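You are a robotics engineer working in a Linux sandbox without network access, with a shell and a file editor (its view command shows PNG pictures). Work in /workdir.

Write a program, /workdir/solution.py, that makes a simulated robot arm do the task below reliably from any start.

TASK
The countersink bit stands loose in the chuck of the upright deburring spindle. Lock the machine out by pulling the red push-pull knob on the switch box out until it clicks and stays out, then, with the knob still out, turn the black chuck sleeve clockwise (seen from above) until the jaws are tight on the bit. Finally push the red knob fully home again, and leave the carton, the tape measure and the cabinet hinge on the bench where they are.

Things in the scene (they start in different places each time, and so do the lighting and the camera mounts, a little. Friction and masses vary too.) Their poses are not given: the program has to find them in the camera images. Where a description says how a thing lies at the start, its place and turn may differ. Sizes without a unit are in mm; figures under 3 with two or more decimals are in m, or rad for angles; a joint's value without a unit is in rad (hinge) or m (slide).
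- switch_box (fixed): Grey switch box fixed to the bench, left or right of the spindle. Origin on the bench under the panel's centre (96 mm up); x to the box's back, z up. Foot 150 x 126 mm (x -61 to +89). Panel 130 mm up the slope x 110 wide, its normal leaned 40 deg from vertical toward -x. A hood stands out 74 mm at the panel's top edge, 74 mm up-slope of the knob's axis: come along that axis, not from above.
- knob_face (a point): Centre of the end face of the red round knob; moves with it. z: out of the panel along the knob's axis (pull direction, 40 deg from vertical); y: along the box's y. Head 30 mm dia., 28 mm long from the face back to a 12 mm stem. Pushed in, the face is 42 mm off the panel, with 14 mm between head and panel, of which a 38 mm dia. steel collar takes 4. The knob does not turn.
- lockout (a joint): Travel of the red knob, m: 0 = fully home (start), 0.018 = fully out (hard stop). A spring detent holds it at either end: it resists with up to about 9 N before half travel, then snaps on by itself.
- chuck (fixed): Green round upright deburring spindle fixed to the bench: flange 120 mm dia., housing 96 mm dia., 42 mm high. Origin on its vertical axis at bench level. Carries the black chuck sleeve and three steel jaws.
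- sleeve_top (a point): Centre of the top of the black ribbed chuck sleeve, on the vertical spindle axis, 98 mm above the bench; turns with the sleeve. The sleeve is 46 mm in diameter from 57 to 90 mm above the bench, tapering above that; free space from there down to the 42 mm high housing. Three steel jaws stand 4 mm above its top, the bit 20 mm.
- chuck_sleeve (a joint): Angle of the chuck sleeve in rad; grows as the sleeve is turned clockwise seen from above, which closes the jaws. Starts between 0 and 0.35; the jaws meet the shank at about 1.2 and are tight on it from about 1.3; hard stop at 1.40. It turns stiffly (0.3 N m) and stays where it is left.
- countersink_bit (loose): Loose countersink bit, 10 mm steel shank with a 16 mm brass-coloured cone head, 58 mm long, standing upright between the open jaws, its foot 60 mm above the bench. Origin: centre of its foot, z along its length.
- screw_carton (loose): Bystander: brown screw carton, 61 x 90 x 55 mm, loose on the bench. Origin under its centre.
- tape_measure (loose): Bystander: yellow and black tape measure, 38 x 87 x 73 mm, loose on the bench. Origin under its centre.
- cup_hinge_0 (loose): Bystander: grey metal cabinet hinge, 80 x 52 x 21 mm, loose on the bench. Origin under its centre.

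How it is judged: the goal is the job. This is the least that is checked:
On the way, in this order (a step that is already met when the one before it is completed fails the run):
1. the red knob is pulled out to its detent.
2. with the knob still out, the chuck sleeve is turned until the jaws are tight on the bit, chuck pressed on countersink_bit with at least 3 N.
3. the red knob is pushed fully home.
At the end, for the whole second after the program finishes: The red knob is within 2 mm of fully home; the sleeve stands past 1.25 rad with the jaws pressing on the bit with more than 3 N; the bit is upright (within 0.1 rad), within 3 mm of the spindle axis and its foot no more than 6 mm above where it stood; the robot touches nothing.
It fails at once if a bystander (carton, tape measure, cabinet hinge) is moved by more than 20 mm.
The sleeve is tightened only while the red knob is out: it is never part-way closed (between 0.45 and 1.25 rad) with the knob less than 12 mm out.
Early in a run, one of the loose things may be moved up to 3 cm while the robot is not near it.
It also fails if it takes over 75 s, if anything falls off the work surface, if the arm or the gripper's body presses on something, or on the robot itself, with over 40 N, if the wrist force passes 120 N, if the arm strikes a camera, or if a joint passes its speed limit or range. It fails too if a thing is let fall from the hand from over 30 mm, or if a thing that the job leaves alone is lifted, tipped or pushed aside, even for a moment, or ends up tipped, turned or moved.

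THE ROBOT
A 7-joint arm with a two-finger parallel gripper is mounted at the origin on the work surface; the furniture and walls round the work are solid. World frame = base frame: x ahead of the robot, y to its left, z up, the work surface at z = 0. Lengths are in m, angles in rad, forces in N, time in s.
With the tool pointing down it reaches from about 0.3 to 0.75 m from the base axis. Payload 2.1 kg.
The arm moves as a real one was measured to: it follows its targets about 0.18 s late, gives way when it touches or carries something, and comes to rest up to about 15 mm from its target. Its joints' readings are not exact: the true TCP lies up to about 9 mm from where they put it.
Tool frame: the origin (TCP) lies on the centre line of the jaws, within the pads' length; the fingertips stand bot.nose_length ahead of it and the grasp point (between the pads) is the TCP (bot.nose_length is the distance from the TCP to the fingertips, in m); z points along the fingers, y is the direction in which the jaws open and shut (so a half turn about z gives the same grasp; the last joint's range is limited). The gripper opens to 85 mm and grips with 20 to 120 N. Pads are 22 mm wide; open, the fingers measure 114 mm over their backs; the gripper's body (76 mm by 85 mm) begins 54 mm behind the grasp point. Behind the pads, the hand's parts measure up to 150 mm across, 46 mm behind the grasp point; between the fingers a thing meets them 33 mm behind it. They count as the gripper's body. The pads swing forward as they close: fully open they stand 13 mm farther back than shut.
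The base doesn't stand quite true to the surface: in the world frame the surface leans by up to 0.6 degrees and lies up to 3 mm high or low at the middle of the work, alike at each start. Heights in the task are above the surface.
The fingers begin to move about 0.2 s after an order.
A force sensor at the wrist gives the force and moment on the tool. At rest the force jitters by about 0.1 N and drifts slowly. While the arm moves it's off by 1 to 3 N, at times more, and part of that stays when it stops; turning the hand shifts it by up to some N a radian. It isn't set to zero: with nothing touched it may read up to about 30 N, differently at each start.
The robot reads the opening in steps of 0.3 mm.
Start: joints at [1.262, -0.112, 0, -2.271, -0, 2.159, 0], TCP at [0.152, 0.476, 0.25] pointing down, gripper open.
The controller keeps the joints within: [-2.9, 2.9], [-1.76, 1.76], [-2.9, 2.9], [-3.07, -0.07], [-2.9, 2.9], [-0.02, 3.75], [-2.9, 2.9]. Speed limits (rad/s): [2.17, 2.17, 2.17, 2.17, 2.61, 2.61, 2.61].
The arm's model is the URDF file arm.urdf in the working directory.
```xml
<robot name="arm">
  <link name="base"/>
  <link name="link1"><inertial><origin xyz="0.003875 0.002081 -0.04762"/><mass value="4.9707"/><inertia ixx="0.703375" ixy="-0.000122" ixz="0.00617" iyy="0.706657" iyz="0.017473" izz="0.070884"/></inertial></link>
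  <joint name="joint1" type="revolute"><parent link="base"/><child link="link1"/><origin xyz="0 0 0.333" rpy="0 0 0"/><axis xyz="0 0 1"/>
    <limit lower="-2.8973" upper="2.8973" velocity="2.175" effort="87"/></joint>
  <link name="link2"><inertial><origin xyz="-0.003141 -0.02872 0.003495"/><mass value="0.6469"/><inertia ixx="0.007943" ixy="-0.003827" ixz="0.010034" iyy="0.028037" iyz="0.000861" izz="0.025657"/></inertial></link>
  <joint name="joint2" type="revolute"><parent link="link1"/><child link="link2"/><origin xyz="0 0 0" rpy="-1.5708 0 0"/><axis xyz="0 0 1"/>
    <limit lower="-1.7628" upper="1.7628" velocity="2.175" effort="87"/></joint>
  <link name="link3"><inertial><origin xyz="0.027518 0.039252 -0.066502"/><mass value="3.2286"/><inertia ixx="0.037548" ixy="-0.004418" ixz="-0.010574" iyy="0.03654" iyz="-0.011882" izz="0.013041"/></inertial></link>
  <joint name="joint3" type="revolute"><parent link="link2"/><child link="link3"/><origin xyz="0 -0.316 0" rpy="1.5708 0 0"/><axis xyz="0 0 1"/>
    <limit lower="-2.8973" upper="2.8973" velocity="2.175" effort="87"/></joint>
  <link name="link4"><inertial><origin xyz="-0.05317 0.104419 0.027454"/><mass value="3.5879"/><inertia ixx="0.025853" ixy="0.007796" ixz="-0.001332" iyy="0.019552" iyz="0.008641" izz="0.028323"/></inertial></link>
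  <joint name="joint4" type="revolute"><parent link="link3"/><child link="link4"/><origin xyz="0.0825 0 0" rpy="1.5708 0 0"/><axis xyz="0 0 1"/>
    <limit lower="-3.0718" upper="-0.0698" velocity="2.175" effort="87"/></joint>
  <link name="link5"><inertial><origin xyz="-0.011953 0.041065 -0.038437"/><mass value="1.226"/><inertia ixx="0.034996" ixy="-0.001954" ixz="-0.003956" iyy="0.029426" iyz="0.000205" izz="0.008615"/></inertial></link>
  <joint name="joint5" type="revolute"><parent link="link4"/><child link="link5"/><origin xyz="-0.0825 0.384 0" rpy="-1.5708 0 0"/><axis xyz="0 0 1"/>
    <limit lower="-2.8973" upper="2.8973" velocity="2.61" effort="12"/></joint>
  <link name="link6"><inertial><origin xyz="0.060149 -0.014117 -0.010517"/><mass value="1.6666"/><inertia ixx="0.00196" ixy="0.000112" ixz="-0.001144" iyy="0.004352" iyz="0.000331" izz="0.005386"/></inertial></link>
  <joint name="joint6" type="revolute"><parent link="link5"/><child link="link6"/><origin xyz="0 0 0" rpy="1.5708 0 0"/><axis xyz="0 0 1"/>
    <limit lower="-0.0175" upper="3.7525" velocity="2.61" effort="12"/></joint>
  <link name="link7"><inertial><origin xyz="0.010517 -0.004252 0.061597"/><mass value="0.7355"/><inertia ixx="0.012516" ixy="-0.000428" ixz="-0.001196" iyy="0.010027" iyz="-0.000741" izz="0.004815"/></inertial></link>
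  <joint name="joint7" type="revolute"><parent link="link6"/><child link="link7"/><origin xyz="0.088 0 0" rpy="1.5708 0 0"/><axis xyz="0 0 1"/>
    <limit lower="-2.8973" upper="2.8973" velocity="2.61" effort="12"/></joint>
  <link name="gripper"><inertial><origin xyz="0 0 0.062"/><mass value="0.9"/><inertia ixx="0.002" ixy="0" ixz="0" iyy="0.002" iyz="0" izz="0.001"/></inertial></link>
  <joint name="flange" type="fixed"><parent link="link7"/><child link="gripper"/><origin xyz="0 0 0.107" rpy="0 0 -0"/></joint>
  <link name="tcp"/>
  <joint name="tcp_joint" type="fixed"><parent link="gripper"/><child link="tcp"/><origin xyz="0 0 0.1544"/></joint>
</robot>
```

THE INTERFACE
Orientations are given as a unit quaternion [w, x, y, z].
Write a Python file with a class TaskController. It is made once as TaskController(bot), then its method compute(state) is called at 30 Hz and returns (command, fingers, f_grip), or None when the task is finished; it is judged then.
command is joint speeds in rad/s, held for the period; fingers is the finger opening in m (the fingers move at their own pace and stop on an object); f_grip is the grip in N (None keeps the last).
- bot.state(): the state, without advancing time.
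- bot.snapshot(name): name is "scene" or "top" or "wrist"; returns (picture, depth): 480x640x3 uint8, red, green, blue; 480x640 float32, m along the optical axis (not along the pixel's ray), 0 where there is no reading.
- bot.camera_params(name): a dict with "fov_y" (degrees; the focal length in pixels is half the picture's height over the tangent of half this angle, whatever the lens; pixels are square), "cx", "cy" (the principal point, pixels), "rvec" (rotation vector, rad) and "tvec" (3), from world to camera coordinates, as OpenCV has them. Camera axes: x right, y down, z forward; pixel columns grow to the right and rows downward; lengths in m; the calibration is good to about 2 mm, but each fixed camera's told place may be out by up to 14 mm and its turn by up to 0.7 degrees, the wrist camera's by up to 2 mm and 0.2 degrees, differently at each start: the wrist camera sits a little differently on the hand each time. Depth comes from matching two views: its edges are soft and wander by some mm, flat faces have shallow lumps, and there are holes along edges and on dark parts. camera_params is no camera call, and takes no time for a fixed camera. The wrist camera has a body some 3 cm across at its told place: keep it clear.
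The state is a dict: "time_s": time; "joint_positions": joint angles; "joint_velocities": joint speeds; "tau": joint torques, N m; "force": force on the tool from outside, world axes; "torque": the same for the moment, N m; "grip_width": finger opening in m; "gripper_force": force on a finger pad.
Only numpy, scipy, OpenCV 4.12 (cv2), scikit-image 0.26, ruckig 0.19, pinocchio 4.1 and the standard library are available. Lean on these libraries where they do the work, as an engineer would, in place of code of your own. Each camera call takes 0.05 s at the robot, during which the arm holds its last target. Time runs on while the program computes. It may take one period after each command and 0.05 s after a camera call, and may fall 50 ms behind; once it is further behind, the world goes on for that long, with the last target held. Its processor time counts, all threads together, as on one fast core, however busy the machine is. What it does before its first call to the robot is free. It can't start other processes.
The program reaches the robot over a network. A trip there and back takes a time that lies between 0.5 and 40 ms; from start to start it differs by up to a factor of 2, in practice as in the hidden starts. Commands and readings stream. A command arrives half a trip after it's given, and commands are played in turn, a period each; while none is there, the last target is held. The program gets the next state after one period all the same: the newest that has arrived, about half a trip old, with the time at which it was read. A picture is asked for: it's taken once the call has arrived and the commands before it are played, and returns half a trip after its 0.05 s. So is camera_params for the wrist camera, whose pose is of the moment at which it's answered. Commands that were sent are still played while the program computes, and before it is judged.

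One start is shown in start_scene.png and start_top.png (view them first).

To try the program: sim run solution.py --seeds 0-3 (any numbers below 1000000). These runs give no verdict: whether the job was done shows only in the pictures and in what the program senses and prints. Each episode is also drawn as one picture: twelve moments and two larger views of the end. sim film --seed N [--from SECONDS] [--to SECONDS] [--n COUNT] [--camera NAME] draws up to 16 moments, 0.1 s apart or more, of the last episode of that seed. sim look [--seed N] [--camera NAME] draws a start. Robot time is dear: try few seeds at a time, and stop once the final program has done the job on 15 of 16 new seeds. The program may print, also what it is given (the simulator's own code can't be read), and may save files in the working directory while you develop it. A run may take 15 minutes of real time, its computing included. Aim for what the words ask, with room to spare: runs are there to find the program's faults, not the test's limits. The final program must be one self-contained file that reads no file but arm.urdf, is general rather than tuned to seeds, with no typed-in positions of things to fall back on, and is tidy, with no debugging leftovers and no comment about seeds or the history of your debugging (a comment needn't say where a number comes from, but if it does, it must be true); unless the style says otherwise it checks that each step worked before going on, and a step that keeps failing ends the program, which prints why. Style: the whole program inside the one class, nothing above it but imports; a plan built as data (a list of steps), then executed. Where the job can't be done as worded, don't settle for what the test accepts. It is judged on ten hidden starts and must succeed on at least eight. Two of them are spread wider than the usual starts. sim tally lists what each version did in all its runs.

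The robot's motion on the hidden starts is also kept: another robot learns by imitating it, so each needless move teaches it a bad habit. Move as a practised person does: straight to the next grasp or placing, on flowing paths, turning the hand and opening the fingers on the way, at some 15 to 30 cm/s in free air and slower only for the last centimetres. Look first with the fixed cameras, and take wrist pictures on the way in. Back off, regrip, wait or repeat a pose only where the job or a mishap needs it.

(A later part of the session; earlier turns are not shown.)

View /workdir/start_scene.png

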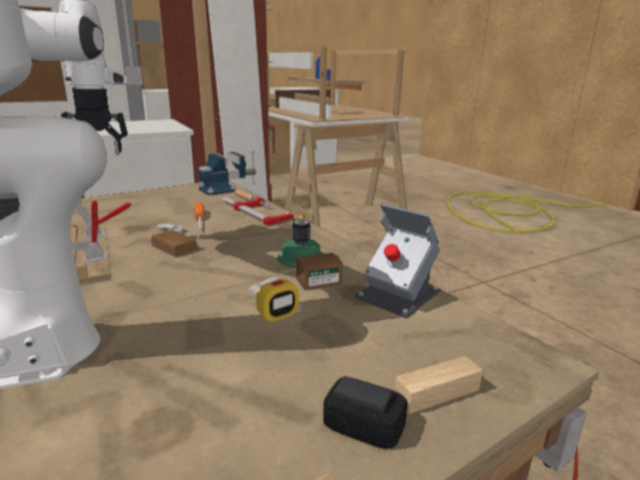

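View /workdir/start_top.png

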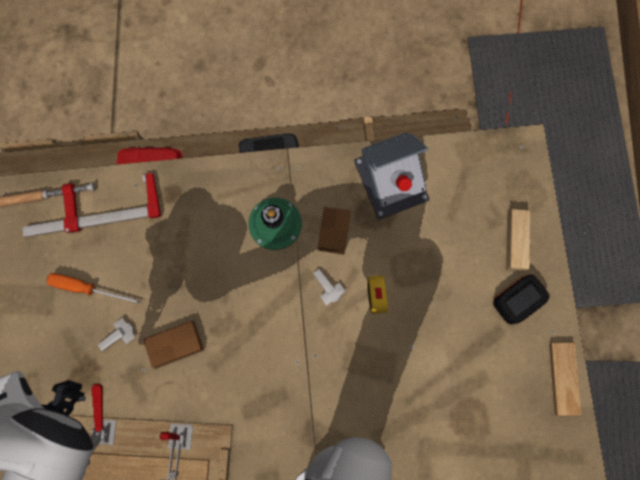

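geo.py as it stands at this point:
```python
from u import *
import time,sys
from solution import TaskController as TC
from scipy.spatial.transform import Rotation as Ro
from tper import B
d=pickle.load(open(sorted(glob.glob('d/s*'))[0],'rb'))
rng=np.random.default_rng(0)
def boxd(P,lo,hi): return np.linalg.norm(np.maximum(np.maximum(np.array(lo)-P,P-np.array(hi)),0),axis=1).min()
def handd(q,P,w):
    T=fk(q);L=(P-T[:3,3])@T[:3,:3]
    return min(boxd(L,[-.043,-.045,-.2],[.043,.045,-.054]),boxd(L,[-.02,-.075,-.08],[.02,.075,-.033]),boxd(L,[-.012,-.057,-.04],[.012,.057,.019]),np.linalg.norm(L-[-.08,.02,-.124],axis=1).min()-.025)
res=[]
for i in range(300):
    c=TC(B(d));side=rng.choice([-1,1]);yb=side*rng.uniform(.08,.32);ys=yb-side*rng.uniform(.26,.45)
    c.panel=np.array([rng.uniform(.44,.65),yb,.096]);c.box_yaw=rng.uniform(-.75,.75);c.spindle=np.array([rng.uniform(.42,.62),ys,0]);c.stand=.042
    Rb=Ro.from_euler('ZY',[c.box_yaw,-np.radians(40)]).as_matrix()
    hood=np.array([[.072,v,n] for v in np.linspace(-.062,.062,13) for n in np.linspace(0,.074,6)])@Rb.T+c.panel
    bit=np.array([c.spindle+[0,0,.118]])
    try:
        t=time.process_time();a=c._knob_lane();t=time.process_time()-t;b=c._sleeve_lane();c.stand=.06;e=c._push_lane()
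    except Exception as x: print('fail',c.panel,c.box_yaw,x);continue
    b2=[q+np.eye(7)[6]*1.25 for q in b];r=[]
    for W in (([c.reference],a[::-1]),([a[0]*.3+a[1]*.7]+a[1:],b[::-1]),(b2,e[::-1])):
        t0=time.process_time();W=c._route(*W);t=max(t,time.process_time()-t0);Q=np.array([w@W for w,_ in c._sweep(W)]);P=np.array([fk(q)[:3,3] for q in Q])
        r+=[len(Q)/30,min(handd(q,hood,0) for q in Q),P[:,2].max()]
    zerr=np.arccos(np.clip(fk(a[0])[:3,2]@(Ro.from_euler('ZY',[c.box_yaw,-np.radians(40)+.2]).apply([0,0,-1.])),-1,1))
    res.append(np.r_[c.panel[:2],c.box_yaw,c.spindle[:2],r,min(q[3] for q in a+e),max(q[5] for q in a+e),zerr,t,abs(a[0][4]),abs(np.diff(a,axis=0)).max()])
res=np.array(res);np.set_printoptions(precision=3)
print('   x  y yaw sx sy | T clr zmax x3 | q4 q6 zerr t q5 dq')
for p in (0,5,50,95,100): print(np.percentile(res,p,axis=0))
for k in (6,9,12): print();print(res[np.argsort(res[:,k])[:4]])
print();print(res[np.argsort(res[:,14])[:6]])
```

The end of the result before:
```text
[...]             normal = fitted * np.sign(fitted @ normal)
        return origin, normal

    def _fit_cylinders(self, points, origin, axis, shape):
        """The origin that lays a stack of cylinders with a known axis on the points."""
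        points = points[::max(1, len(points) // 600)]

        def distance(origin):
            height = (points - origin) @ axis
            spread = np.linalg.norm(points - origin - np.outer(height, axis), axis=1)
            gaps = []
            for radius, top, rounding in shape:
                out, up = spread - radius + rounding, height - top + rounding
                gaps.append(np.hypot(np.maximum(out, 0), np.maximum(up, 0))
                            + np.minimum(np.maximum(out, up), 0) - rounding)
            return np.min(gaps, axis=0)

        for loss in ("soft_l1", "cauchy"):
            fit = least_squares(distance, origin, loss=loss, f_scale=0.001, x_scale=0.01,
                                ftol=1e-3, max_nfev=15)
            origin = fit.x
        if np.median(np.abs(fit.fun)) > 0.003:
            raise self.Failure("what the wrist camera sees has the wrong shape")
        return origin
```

```bash
cd /workdir; export OMP_NUM_THREADS=1
sed 's/rng.uniform(.44,.65)/rng.uniform(.38,.45)/; s/rng.uniform(.08,.32)/rng.uniform(.03,.36)/; s/rng.uniform(.42,.62)/rng.uniform(.36,.66)/; s/range(300)/range(200)/' geo.py > geo2.py; python3 geo2.py | cut -c1-160
sed 's/rng.uniform(.44,.65)/rng.uniform(.6,.72)/; s/rng.uniform(.08,.32)/rng.uniform(.03,.38)/; s/rng.uniform(.42,.62)/rng.uniform(.36,.68)/; s/range(300)/range(200)/;s/-.75,.75/-.95,.95/;s/(.26,.45)/(.22,.45)/' geo.py > geo2.py; python3 geo2.py | cut -c1-160 | head -24
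cat solution.py devtail.py > fault.py; cat >> fault.py <<'E'

_B2 = TaskController
class TaskController(_B2):
    n=[0,0,0]
    def _pull(s):
        s.n[0]+=1
        if s.n[0]==1: raise s.Failure('injected')
        yield from super()._pull()
    def _tighten(s):
        s.n[1]+=1; s.MOST_TURN=0.5 if s.n[1]==1 else 1.7
        yield from super()._tighten()
    def _push(s):
        s.n[2]+=1
        if s.n[2]==1: return
        yield from super()._push()
E
sim run fault.py --seeds 5
```

```text
seed 5: ran (26.4 s)
  peaks (forces smoothed over 0.04 s; joint_speed as a share of its limit): {'wrist_N': 30.9, 'joint_speed': 0.51}
  printed:
     0.02- 0.12 _survey w=85.5 stand=42.0 turned=0.00 err [0. 0. 0.]
          knob [ 0.5762 -0.2492  0.095 ] -0.447 0.0418 [ 4.7 -2.  -1. ]
          knob [ 0.5771 -0.2478  0.0945] -0.439 0.0418 [ 0.9  1.4 -0.5]
     0.12- 4.59 _reach w=70.0 stand=41.8 turned=0.00 err [-4.2  0.3  3.9]
     4.59- 5.12 _grip w=28.4 stand=41.8 turned=0.00 err [-2.1  0.1  0. ]
    Attempt 1 to pull the knob out failed: injected.
          knob [ 0.5761 -0.2501  0.0952] -0.449 0.0419 [-0.9 -2.3  0.7]
          knob [ 0.577  -0.2478  0.0943] -0.44 0.0419 [ 0.9  2.3 -0.8]
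     6.66- 7.97 _reach w=70.0 stand=41.9 turned=0.00 err [-1.4  2.8  5.2]
     7.97- 8.54 _grip w=28.4 stand=41.9 turned=0.00 err [-0.6 -0.3  1.4]
     8.54- 9.41 _pull w=28.4 stand=41.9 turned=0.00 err [-11.4   4.3  15.3]
     9.41- 9.68 _release w=32.8 stand=41.9 turned=0.00 err [-11.4   4.3  14.9]
     9.68- 9.78 _check_knob w=48.7 stand=59.8 turned=0.00 err [-11.5   4.3  14.8]
          spindle [0.5807 0.1574 0.0026] [-0.8  1.6  4.2]
     9.78-12.60 _reach w=70.0 stand=59.8 turned=0.00 err [ 1.7 -2.7  6.6]
    12.60-13.07 _grip w=43.3 stand=59.8 turned=0.00 err [ 0.9 -0.8  2. ]
    Attempt 1 to tighten the chuck failed: the sleeve never came tight.
          spindle [0.5819 0.1553 0.0032] [ 1.2 -2.1  0.6]
    15.13-16.52 _reach w=70.0 stand=59.8 turned=0.54 err [2.2 3.2 6.7]
    16.52-17.02 _grip w=43.3 stand=59.8 turned=0.54 err [1.8 1.6 1.7]
    17.02-17.75 _tighten w=43.3 stand=59.8 turned=0.92 err [1.9 1.  1.5]
    17.75-18.02 _release w=48.0 stand=59.8 turned=0.92 err [1.5 0.9 0.7]
    18.02-20.72 _reach w=0.0 stand=59.8 turned=0.92 err [-5.9  4.1  6.7]
    20.72-20.72 _push w=0.0 stand=59.8 turned=0.92 err [-5.9  4.1  6.7]
    20.72-21.62 _withdraw w=70.0 stand=59.8 turned=0.92 err [-3.3 -0.1  4.3]
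    Attempt 1 to push the knob home failed: the knob stands 60 mm off the panel.
    21.83-23.03 _reach w=0.0 stand=59.9 turned=0.92 err [-7.4  4.1  6.6]
    23.03-23.93 _push w=0.0 stand=59.9 turned=0.92 err [ 10.1  -7.  -17.5]
    23.93-24.97 _withdraw w=70.0 stand=59.9 turned=0.92 err [-2.6 -0.3 -1.4]
    24.97-25.07 _check_knob w=70.0 stand=41.7 turned=0.92 err [-2.9 -0.2 -1.7]
    Done: the chuck is tight and the knob is home.
seed 5 drawn, picture: /workdir/pics/film_17_5.png
1 run
Traceback (most recent call last):
  File "/workdir/geo2.py", line 24, in <module>
    t0=time.process_time();W=c._route(*W);t=max(t,time.process_time()-t0);Q=np.array([w@W for w,_ in c._sweep(W)]);P=np.array([fk(q)[:3,3] for q in Q])
                             ~~~~~~~~^^^^
  File "/workdir/solution.py", line 392, in _route
    raise self.Failure("no way past the hood")
solution.TaskController.Failure: no way past the hood
Traceback (most recent call last):
  File "/workdir/geo2.py", line 24, in <module>
    t0=time.process_time();W=c._route(*W);t=max(t,time.process_time()-t0);Q=np.array([w@W for w,_ in c._sweep(W)]);P=np.array([fk(q)[:3,3] for q in Q])
                             ~~~~~~~~^^^^
  File "/workdir/solution.py", line 392, in _route
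    raise self.Failure("no way past the hood")
solution.TaskController.Failure: no way past the hood
```

```bash
cd /workdir; export OMP_NUM_THREADS=1
python3 - <<'E'
g=open('geo.py').read()
g=g.replace("t0=time.process_time();W=c._route(*W);","t0=time.process_time();W=route(c,W,len(r)//3);")
g=g.replace("res=[]","""res=[]
def route(c,W,k):
    cl=[];o=type(c)._hood_clearance
    c._hood_clearance=lambda w:(cl.append(o(c,w)),cl[-1])[1]
    try: return c._route(*W)
    except Exception as x:
        print('route',k,x,c.panel[:2].round(2),round(c.box_yaw,2),c.spindle[:2].round(2),np.round(cl,3));return np.array(W[0]+W[1])
""")
open('geo.py','w').write(g)
E
cat > wide.sh <<'E'
sed 's/rng.uniform(.44,.65)/rng.uniform(.38,.45)/; s/rng.uniform(.08,.32)/rng.uniform(.03,.36)/; s/rng.uniform(.42,.62)/rng.uniform(.36,.66)/; s/range(300)/range(200)/' geo.py > geo2.py; python3 geo2.py | cut -c1-160
sed 's/rng.uniform(.44,.65)/rng.uniform(.45,.72)/; s/rng.uniform(.08,.32)/rng.uniform(.03,.38)/; s/rng.uniform(.42,.62)/rng.uniform(.36,.68)/; s/range(300)/range(300)/;s/-.75,.75/-.95,.95/;s/(.26,.45)/(.22,.45)/' geo.py > geo2.py; python3 geo2.py | cut -c1-160
E
sh wide.sh
```

```text
route 0 no way past the hood [0.38 0.12] 0.47 [ 0.63 -0.15] [0.015 0.015 0.015 0.015 0.015 0.015 0.015 0.015 0.015]
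route 1 no way past the hood [0.38 0.12] 0.47 [ 0.63 -0.15] [0.019 0.019 0.019 0.019 0.019 0.019 0.019 0.019 0.019]
route 2 no way past the hood [0.4  0.15] 0.14 [ 0.46 -0.22] [0.036 0.036 0.036 0.036 0.036 0.036 0.036 0.036 0.036]
route 2 no way past the hood [ 0.42 -0.1 ] -0.3 [0.56 0.18] [0.008 0.008 0.008 0.008 0.008 0.008 0.008 0.008 0.008]
route 0 no way past the hood [ 0.38 -0.04] 0.39 [0.51 0.36] [0. 0. 0. 0. 0. 0. 0. 0. 0.]
route 1 no way past the hood [ 0.38 -0.04] 0.39 [0.51 0.36] [0.013 0.013 0.013 0.013 0.013 0.013 0.013 0.013 0.013]
route 0 no way past the hood [ 0.4 -0.1] 0.13 [0.53 0.18] [0. 0. 0. 0. 0. 0. 0. 0. 0.]
route 1 no way past the hood [ 0.4 -0.1] 0.13 [0.53 0.18] [0. 0. 0. 0. 0. 0. 0. 0. 0.]
route 2 no way past the hood [ 0.4 -0.1] 0.13 [0.53 0.18] [0.037 0.037 0.037 0.037 0.037 0.037 0.037 0.037 0.037]
route 0 no way past the hood [0.38 0.16] 0.48 [ 0.48 -0.27] [0.013 0.013 0.013 0.013 0.013 0.013 0.013 0.013 0.013]
route 1 no way past the hood [0.38 0.16] 0.48 [ 0.48 -0.27] [0.018 0.018 0.018 0.018 0.018 0.018 0.018 0.018 0.018]
route 0 no way past the hood [0.38 0.09] 0.34 [ 0.39 -0.25] [0.018 0.018 0.018 0.018 0.018 0.018 0.018 0.018 0.018]
route 1 no way past the hood [0.38 0.09] 0.34 [ 0.39 -0.25] [0.024 0.024 0.024 0.024 0.024 0.024 0.024 0.024 0.024]
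route 2 no way past the hood [0.41 0.16] 0.62 [ 0.59 -0.27] [0.032 0.032 0.032 0.032 0.032 0.032 0.032 0.032 0.032]
route 0 no way past the hood [0.38 0.07] 0.55 [ 0.55 -0.2 ] [0.014 0.014 0.014 0.014 0.014 0.014 0.014 0.014 0.014]
route 1 no way past the hood [0.38 0.07] 0.55 [ 0.55 -0.2 ] [0.025 0.025 0.025 0.025 0.025 0.025 0.025 0.025 0.025]
route 0 no way past the hood [0.41 0.05] -0.26 [ 0.66 -0.37] [0.026 0.026 0.026 0.026 0.026 0.026 0.026 0.026 0.026]
route 1 no way past the hood [0.41 0.05] -0.26 [ 0.66 -0.37] [0.029 0.029 0.029 0.029 0.029 0.029 0.029 0.029 0.029]
route 0 no way past the hood [ 0.39 -0.17] -0.14 [0.36 0.2 ] [0. 0. 0. 0. 0. 0. 0. 0. 0.]
route 1 no way past the hood [ 0.39 -0.17] -0.14 [0.36 0.2 ] [0. 0. 0. 0. 0. 0. 0. 0. 0.]
route 2 no way past the hood [ 0.39 -0.17] -0.14 [0.36 0.2 ] [0.028 0.028 0.028 0.028 0.028 0.028 0.028 0.028 0.028]
route 0 no way past the hood [0.41 0.15] 0.38 [ 0.49 -0.15] [0.021 0.029 0.034 0.038 0.039 0.04  0.039 0.039 0.039]
route 1 no way past the hood [0.41 0.15] 0.38 [ 0.49 -0.15] [0.019 0.023 0.028 0.03  0.03  0.031 0.032 0.031 0.03 ]
route 2 no way past the hood [0.41 0.15] 0.38 [ 0.49 -0.15] [0.008 0.008 0.008 0.008 0.008 0.008 0.008 0.008 0.008]
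route 0 no way past the hood [ 0.41 -0.07] -0.4 [0.58 0.28] [0. 0. 0. 0. 0. 0. 0. 0. 0.]
route 1 no way past the hood [ 0.41 -0.07] -0.4 [0.58 0.28] [0. 0. 0. 0. 0. 0. 0. 0. 0.]
route 2 no way past the hood [ 0.4 -0.2] -0.64 [0.53 0.22] [0.036 0.036 0.036 0.036 0.036 0.036 0.036 0.036 0.036]
route 2 no way past the hood [ 0.44 -0.05] -0.15 [0.45 0.35] [0.035 0.035 0.035 0.035 0.035 0.035 0.035 0.035 0.035]
route 0 no way past the hood [0.42 0.14] 0.17 [ 0.54 -0.18] [0.029 0.032 0.034 0.034 0.034 0.034 0.034 0.034 0.034]
route 1 no way past the hood [0.42 0.14] 0.17 [ 0.54 -0.18] [0.02  0.025 0.03  0.034 0.034 0.034 0.034 0.034 0.034]
route 2 no way past the hood [0.42 0.14] 0.17 [ 0.54 -0.18] [0.008 0.008 0.008 0.008 0.008 0.008 0.008 0.008 0.008]
route 0 no way past the hood [0.43 0.03] 0.17 [ 0.46 -0.31] [0.022 0.03  0.035 0.038 0.04  0.04  0.039 0.039 0.039]
route 1 no way past the hood [0.43 0.03] 0.17 [ 0.46 -0.31] [0.019 0.026 0.03  0.033 0.04  0.04  0.04  0.04  0.04 ]
route 2 no way past the hood [0.43 0.03] 0.17 [ 0.46 -0.31] [0.009 0.009 0.009 0.009 0.009 0.009 0.009 0.009 0.009]
route 0 no way past the hood [0.41 0.08] 0.02 [ 0.42 -0.22] [0.013 0.013 0.013 0.013 0.013 0.013 0.013 0.013 0.013]
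route 1 no way past the hood [0.41 0.08] 0.02 [ 0.42 -0.22] [0.015 0.015 0.015 0.015 0.015 0.015 0.015 0.015 0.015]
route 0 no way past the hood [0.43 0.08] 0.1 [ 0.63 -0.23] [0.027 0.027 0.027 0.027 0.026 0.026 0.026 0.026 0.026]
route 1 no way past the hood [0.43 0.08] 0.1 [ 0.63 -0.23] [0.021 0.022 0.027 0.027 0.027 0.027 0.027 0.027 0.027]
route 2 no way past the hood [0.43 0.08] 0.1 [ 0.63 -0.23] [0.035 0.035 0.035 0.035 0.035 0.035 0.035 0.035 0.035]
route 0 no way past the hood [0.4  0.16] 0.23 [ 0.44 -0.15] [0.027 0.03  0.031 0.032 0.04  0.04  0.04  0.039 0.039]
route 2 no way past the hood [0.4  0.16] 0.23 [ 0.44 -0.15] [0.013 0.013 0.013 0.013 0.013 0.013 0.013 0.013 0.013]
route 0 no way past the hood [0.38 0.08] -0.19 [ 0.5  -0.33] [0.011 0.011 0.011 0.011 0.011 0.011 0.011 0.011 0.011]
route 1 no way past the hood [0.38 0.08] -0.19 [ 0.5  -0.33] [0.02 0.02 0.02 0.02 0.02 0.02 0.02 0.02 0.02]
route 0 no way past the hood [0.43 0.03] 0.24 [ 0.57 -0.36] [0.008 0.008 0.008 0.008 0.008 0.008 0.008 0.008 0.008]
route 1 no way past the hood [0.43 0.03] 0.24 [ 0.57 -0.36] [0.013 0.013 0.013 0.013 0.013 0.013 0.013 0.013 0.013]
route 2 no way past the hood [0.43 0.03] 0.24 [ 0.57 -0.36] [0.038 0.038 0.038 0.038 0.038 0.038 0.038 0.038 0.038]
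route 0 no way past the hood [ 0.38 -0.07] -0.48 [0.49 0.32] [0.002 0.002 0.002 0.002 0.002 0.002 0.002 0.002 0.002]
route 1 no way past the hood [ 0.38 -0.07] -0.48 [0.49 0.32] [0.011 0.011 0.011 0.011 0.011 0.011 0.011 0.011 0.011]
route 2 no way past the hood [0.41 0.15] 0.19 [ 0.47 -0.13] [0.008 0.008 0.008 0.008 0.008 0.008 0.008 0.008 0.008]
route 2 no way past the hood [ 0.43 -0.09] 0.04 [0.5  0.21] [0.033 0.033 0.033 0.033 0.033 0.033 0.033 0.033 0.033]
route 0 no way past the hood [ 0.41 -0.05] -0.56 [0.47 0.35] [0. 0. 0. 0. 0. 0. 0. 0. 0.]
route 1 no way past the hood [ 0.41 -0.05] -0.56 [0.47 0.35] [0. 0. 0. 0. 0. 0. 0. 0. 0.]
route 2 no way past the hood [ 0.41 -0.05] -0.56 [0.47 0.35] [0.029 0.029 0.029 0.029 0.029 0.029 0.029 0.029 0.029]
route 0 no way past the hood [0.38 0.17] 0.33 [ 0.48 -0.25] [0.012 0.012 0.012 0.012 0.012 0.012 0.012 0.012 0.012]
route 1 no way past the hood [0.38 0.17] 0.33 [ 0.48 -0.25] [0.018 0.018 0.018 0.018 0.018 0.018 0.018 0.018 0.018]
route 0 no way past the hood [ 0.39 -0.1 ] 0.09 [0.54 0.34] [0. 0. 0. 0. 0. 0. 0. 0. 0.]
route 1 no way past the hood [ 0.39 -0.1 ] 0.09 [0.54 0.34] [0. 0. 0. 0. 0. 0. 0. 0. 0.]
route 0 no way past the hood [0.41 0.07] 0.44 [ 0.5  -0.28] [0. 0. 0. 0. 0. 0. 0. 0. 0.]
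route 1 no way past the hood [0.41 0.07] 0.44 [ 0.5  -0.28] [0. 0. 0. 0. 0. 0. 0. 0. 0.]
route 0 no way past the hood [0.4  0.09] 0.1 [ 0.55 -0.32] [0.016 0.016 0.016 0.016 0.016 0.016 0.016 0.016 0.016]
route 1 no way past the hood [0.4  0.09] 0.1 [ 0.55 -0.32] [0.022 0.023 0.023 0.023 0.023 0.023 0.023 0.023 0.023]
route 2 no way past the hood [0.41 0.08] -0.26 [ 0.58 -0.33] [0.013 0.013 0.013 0.013 0.013 0.013 0.013 0.013 0.013]
route 0 no way past the hood [0.38 0.19] 0.25 [ 0.59 -0.23] [0.009 0.009 0.009 0.009 0.009 0.009 0.009 0.009 0.009]
route 1 no way past the hood [0.38 0.19] 0.25 [ 0.59 -0.23] [0.013 0.013 0.013 0.013 0.013 0.013 0.013 0.013 0.013]
route 2 no way past the hood [0.42 0.11] -0.0 [ 0.42 -0.19] [0.013 0.013 0.013 0.013 0.013 0.013 0.013 0.013 0.013]
route 0 no way past the hood [ 0.38 -0.04] -0.03 [0.54 0.29] [0.007 0.007 0.007 0.007 0.007 0.007 0.007 0.007 0.007]
route 0 no way past the hood [ 0.42 -0.12] -0.09 [0.56 0.27] [0.023 0.03  0.03  0.03  0.03  0.03  0.03  0.03  0.029]
route 1 no way past the hood [ 0.42 -0.12] -0.09 [0.56 0.27] [0.02  0.026 0.03  0.03  0.03  0.03  0.03  0.03  0.03 ]
route 2 no way past the hood [ 0.42 -0.12] -0.09 [0.56 0.27] [0.035 0.035 0.035 0.035 0.035 0.035 0.035 0.035 0.035]
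route 0 no way past the hood [0.43 0.08] 0.31 [ 0.56 -0.23] [0.022 0.029 0.034 0.036 0.036 0.036 0.035 0.035 0.035]
route 1 no way past the hood [0.43 0.08] 0.31 [ 0.56 -0.23] [0.021 0.025 0.03  0.032 0.036 0.036 0.036 0.036 0.036]
route 2 no way past the hood [0.43 0.08] 0.31 [ 0.56 -0.23] [0.009 0.009 0.009 0.009 0.009 0.009 0.009 0.009 0.009]
route 0 no way past the hood [0.39 0.2 ] 0.4 [ 0.4  -0.18] [0.022 0.026 0.027 0.028 0.028 0.039 0.038 0.038 0.037]
route 2 no way past the hood [0.39 0.2 ] 0.4 [ 0.4  -0.18] [0.008 0.008 0.008 0.008 0.008 0.008 0.008 0.008 0.008]
route 0 no way past the hood [0.38 0.14] 0.09 [ 0.62 -0.22] [0.001 0.001 0.001 0.001 0.001 0.001 0.001 0.001 0.001]
route 1 no way past the hood [0.38 0.14] 0.09 [ 0.62 -0.22] [0. 0. 0. 0. 0. 0. 0. 0. 0.]
route 0 no way past the hood [0.39 0.06] -0.18 [ 0.36 -0.28] [0.013 0.013 0.013 0.013 0.013 0.013 0.013 0.013 0.013]
route 1 no way past the hood [0.39 0.06] -0.18 [ 0.36 -0.28] [0.02 0.02 0.02 0.02 0.02 0.02 0.02 0.02 0.02]
route 0 no way past the hood [ 0.39 -0.04] -0.25 [0.57 0.25] [0.018 0.018 0.018 0.018 0.018 0.018 0.018 0.018 0.018]
route 1 no way past the hood [ 0.39 -0.04] -0.25 [0.57 0.25] [0.023 0.026 0.026 0.026 0.026 0.026 0.026 0.026 0.026]
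   x  y yaw sx sy | T clr zmax x3 | q4 q6 zerr t q5 dq
[ 0.38  -0.358 -0.74   0.36  -0.387  2.033  0.     0.249  2.3    0.     0.211  2.333  0.009  0.242 -3.012  2.301  0.001  0.007  0.027  0.24 ]
[ 0.382 -0.323 -0.651  0.381 -0.303  2.198  0.013  0.249  2.665  0.014  0.214  2.7    0.026  0.246 -3.012  2.406  0.001  0.009  0.167  0.277]
[ 0.415  0.074  0.097  0.514 -0.049  3.933  0.02   0.258  3.2    0.03   0.274  3.2    0.052  0.276 -2.931  2.983  0.004  0.013  1.058  0.461]
[ 0.447  0.324  0.653  0.641  0.275  5.033  0.02   0.358  4.905  0.031  0.357  4.9    0.057  0.399 -2.374  3.692  0.01   0.042  1.583  1.325]
[ 0.449  0.35   0.746  0.658  0.357  5.367  0.021  0.494  5.7    0.031  0.533  5.267  0.057  0.464 -2.204  3.692  0.017  0.049  1.793  1.589]

[[ 0.4   -0.105  0.129  0.526  0.179  5.167  0.     0.361  4.3    0.     0.338  4.6    0.036  0.371 -3.012  3.692  0.006  0.041  1.476  1.324]
 [ 0.388 -0.168 -0.14   0.36   0.195  5.367  0.     0.358  4.267  0.     0.308  5.     0.027  0.339 -3.012  3.692  0.008  0.038  1.596  1.189]
 [ 0.413 -0.054 -0.555  0.47   0.355  4.433  0.     0.362  4.333  0.     0.348  4.4    0.029  0.38  -3.012  3.692  0.005  0.041  1.406  1.317]
 [ 0.394 -0.096  0.092  0.539  0.341  5.1    0.     0.36   4.833  0.     0.36   4.767  0.057  0.405 -3.012  3.692  0.007  0.029  1.518  1.267]]

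[[ 0.4   -0.105  0.129  0.526  0.179  5.167  0.     0.361  4.3    0.     0.338  4.6    0.036  0.371 -3.012  3.692  0.006  0.041  1.476  1.324]
 [ 0.388 -0.168 -0.14   0.36   0.195  5.367  0.     0.358  4.267  0.     0.308  5.     0.027  0.339 -3.012  3.692  0.008  0.038  1.596  1.189]
 [ 0.413 -0.054 -0.555  0.47   0.355  4.433  0.     0.362  4.333  0.     0.348  4.4    0.029  0.38  -3.012  3.692  0.005  0.041  1.406  1.317]
 [ 0.408 -0.065 -0.402  0.585  0.28   4.467  0.     0.357  4.433  0.     0.359  4.7    0.04   0.406 -3.012  3.692  0.008  0.041  1.641  1.188]]

[[ 0.421 -0.096 -0.302  0.562  0.182  5.367  0.02   0.397  5.7    0.03   0.533  4.833  0.009  0.373 -3.012  3.692  0.009  0.038  0.62   1.489]
 [ 0.396  0.164  0.226  0.439 -0.154  4.033  0.018  0.342  5.533  0.03   0.475  4.7    0.009  0.344 -3.012  3.692  0.01   0.042  0.636  1.339]
 [ 0.385  0.196  0.405  0.397 -0.183  4.067  0.014  0.338  5.4    0.03   0.4    4.8    0.009  0.338 -3.012  3.692  0.008  0.046  0.599  1.52 ]
 [ 0.424  0.113 -0.005  0.416 -0.187  2.967  0.02   0.258  2.933  0.03   0.224  4.6    0.009  0.342 -2.992  3.692  0.008  0.049  1.569  0.515]]

[[ 0.381 -0.039  0.387  0.514  0.357  4.033  0.001  0.307  3.567  0.014  0.332  4.033  0.052  0.391 -3.012  3.006  0.005  0.032  1.251  1.229]
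 [ 0.393  0.225  0.259  0.419 -0.096  2.6    0.02   0.254  2.967  0.03   0.218  2.7    0.055  0.25  -3.012  3.092  0.008  0.014  1.54   0.557]
 [ 0.422  0.194  0.525  0.447 -0.149  2.7    0.02   0.259  2.633  0.031  0.219  2.833  0.057  0.261 -3.012  3.346  0.004  0.014  0.334  0.477]
 [ 0.417  0.178  0.53   0.414 -0.137  2.8    0.02   0.263  2.633  0.03   0.218  2.7    0.057  0.263 -3.012  3.345  0.004  0.011  0.291  0.486]
 [ 0.406 -0.247 -0.433  0.483  0.149  4.233  0.02   0.251  3.067  0.031  0.252  3.1    0.057  0.26  -3.012  3.338  0.007  0.018  0.426  0.473]
 [ 0.406  0.201  0.513  0.511 -0.228  2.767  0.02   0.261  3.133  0.029  0.236  3.367  0.057  0.292 -3.012  3.355  0.002  0.017  0.169  0.487]]
route 2 no way past the hood [0.65 0.33] -0.62 [0.64 0.1 ] [0.    0.01  0.023 0.03  0.03  0.03  0.03  0.03  0.03 ]
route 2 no way past the hood [0.6  0.36] -0.53 [0.58 0.12] [0.    0.01  0.023 0.03  0.03  0.03  0.03  0.03  0.03 ]
route 1 no way past the hood [ 0.46 -0.11] 0.93 [0.44 0.11] [0.    0.    0.01  0.023 0.034 0.038 0.038 0.038 0.038]
route 0 no way past the hood [0.49 0.27] 0.59 [0.47 0.04] [0.033 0.033 0.033 0.033 0.033 0.033 0.033 0.033 0.033]
route 1 no way past the hood [0.49 0.27] 0.59 [0.47 0.04] [0.035 0.035 0.035 0.035 0.035 0.035 0.035 0.035 0.035]
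   x  y yaw sx sy | T clr zmax x3 | q4 q6 zerr t q5 dq
[ 0.45  -0.378 -0.938  0.36  -0.4    2.133  0.019  0.249  1.967  0.     0.185  1.9    0.     0.232 -3.012  2.09   0.     0.005  0.003  0.128]
[ 0.456 -0.347 -0.873  0.384 -0.273  2.398  0.02   0.249  2.232  0.03   0.208  2.2    0.044  0.239 -2.897  2.301  0.001  0.006  0.043  0.185]
[ 0.584  0.042  0.12   0.525 -0.029  3.333  0.02   0.249  2.7    0.031  0.224  2.733  0.057  0.253 -2.385  2.917  0.001  0.01   0.512  0.337]
[ 0.709  0.346  0.827  0.663  0.304  4.97   0.02   0.287  3.3    0.031  0.278  3.3    0.057  0.287 -1.742  3.257  0.006  0.015  1.253  0.552]
[ 0.719  0.371  0.946  0.678  0.401  5.6    0.021  0.316  3.833  0.031  0.299  3.733  0.057  0.328 -1.171  3.692  0.014  0.033  1.506  0.974]

[[ 0.53  -0.117 -0.107  0.405  0.25   4.833  0.019  0.249  3.833  0.026  0.185  2.8    0.056  0.251 -2.774  3.274  0.006  0.022  0.014  0.904]
 [ 0.522  0.208  0.305  0.603 -0.235  2.933  0.02   0.249  3.133  0.028  0.239  3.167  0.056  0.261 -2.759  3.257  0.004  0.013  0.043  0.597]
 [ 0.488  0.228  0.572  0.438 -0.014  2.633  0.02   0.249  2.233  0.03   0.215  2.2    0.057  0.246 -2.781  3.189  0.01   0.012  1.116  0.499]
 [ 0.48  -0.176 -0.177  0.36   0.168  4.1    0.02   0.249  2.767  0.03   0.213  2.833  0.057  0.245 -2.858  3.141  0.009  0.014  1.379  0.603]]

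[[ 0.459 -0.113  0.931  0.438  0.108  4.033  0.02   0.285  2.3    0.     0.204  2.7    0.052  0.295 -2.557  2.472  0.001  0.024  0.855  0.299]
 [ 0.53  -0.117 -0.107  0.405  0.25   4.833  0.019  0.249  3.833  0.026  0.185  2.8    0.056  0.251 -2.774  3.274  0.006  0.022  0.014  0.904]
 [ 0.522  0.208  0.305  0.603 -0.235  2.933  0.02   0.249  3.133  0.028  0.239  3.167  0.056  0.261 -2.759  3.257  0.004  0.013  0.043  0.597]
 [ 0.501  0.236  0.328  0.422 -0.057  2.867  0.02   0.254  2.633  0.028  0.221  2.4    0.056  0.246 -2.741  3.258  0.006  0.016  0.181  0.673]]

[[ 0.647  0.33  -0.616  0.636  0.102  2.633  0.02   0.249  2.5    0.031  0.283  2.333  0.     0.232 -1.743  2.413  0.001  0.026  0.456  0.186]
 [ 0.597  0.358 -0.528  0.585  0.123  2.433  0.02   0.249  2.5    0.031  0.284  2.333  0.     0.233 -1.883  2.463  0.001  0.022  0.529  0.211]
 [ 0.677  0.355 -0.823  0.47   0.12   2.8    0.02   0.255  2.633  0.031  0.272  2.667  0.042  0.269 -1.335  2.159  0.001  0.01   0.335  0.143]
 [ 0.601 -0.12   0.561  0.501  0.171  4.1    0.02   0.272  2.7    0.031  0.272  2.733  0.042  0.272 -2.358  2.738  0.002  0.011  0.833  0.309]]

[[ 0.45  -0.04  -0.033  0.555  0.258  3.567  0.02   0.253  3.067  0.029  0.274  3.4    0.057  0.31  -3.012  3.355  0.002  0.014  0.166  0.488]
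 [ 0.452  0.031  0.222  0.55  -0.369  3.333  0.02   0.263  3.133  0.03   0.263  3.467  0.057  0.328 -3.012  3.339  0.004  0.014  0.287  0.485]
 [ 0.456  0.034  0.139  0.612 -0.198  3.2    0.02   0.251  2.867  0.03   0.277  3.167  0.057  0.312 -3.012  3.351  0.002  0.011  0.22   0.482]
 [ 0.45   0.144  0.251  0.456 -0.273  2.733  0.02   0.249  3.033  0.031  0.224  3.3    0.057  0.266 -3.012  3.343  0.003  0.016  0.265  0.471]
 [ 0.454  0.18   0.415  0.488 -0.233  2.7    0.02   0.249  2.9    0.031  0.222  3.     0.057  0.256 -3.011  3.332  0.003  0.015  0.24   0.459]
 [ 0.497 -0.082 -0.171  0.438  0.163  3.533  0.02   0.249  2.267  0.031  0.211  2.4    0.057  0.244 -2.97   3.319  0.001  0.011  0.057  0.448]]
```

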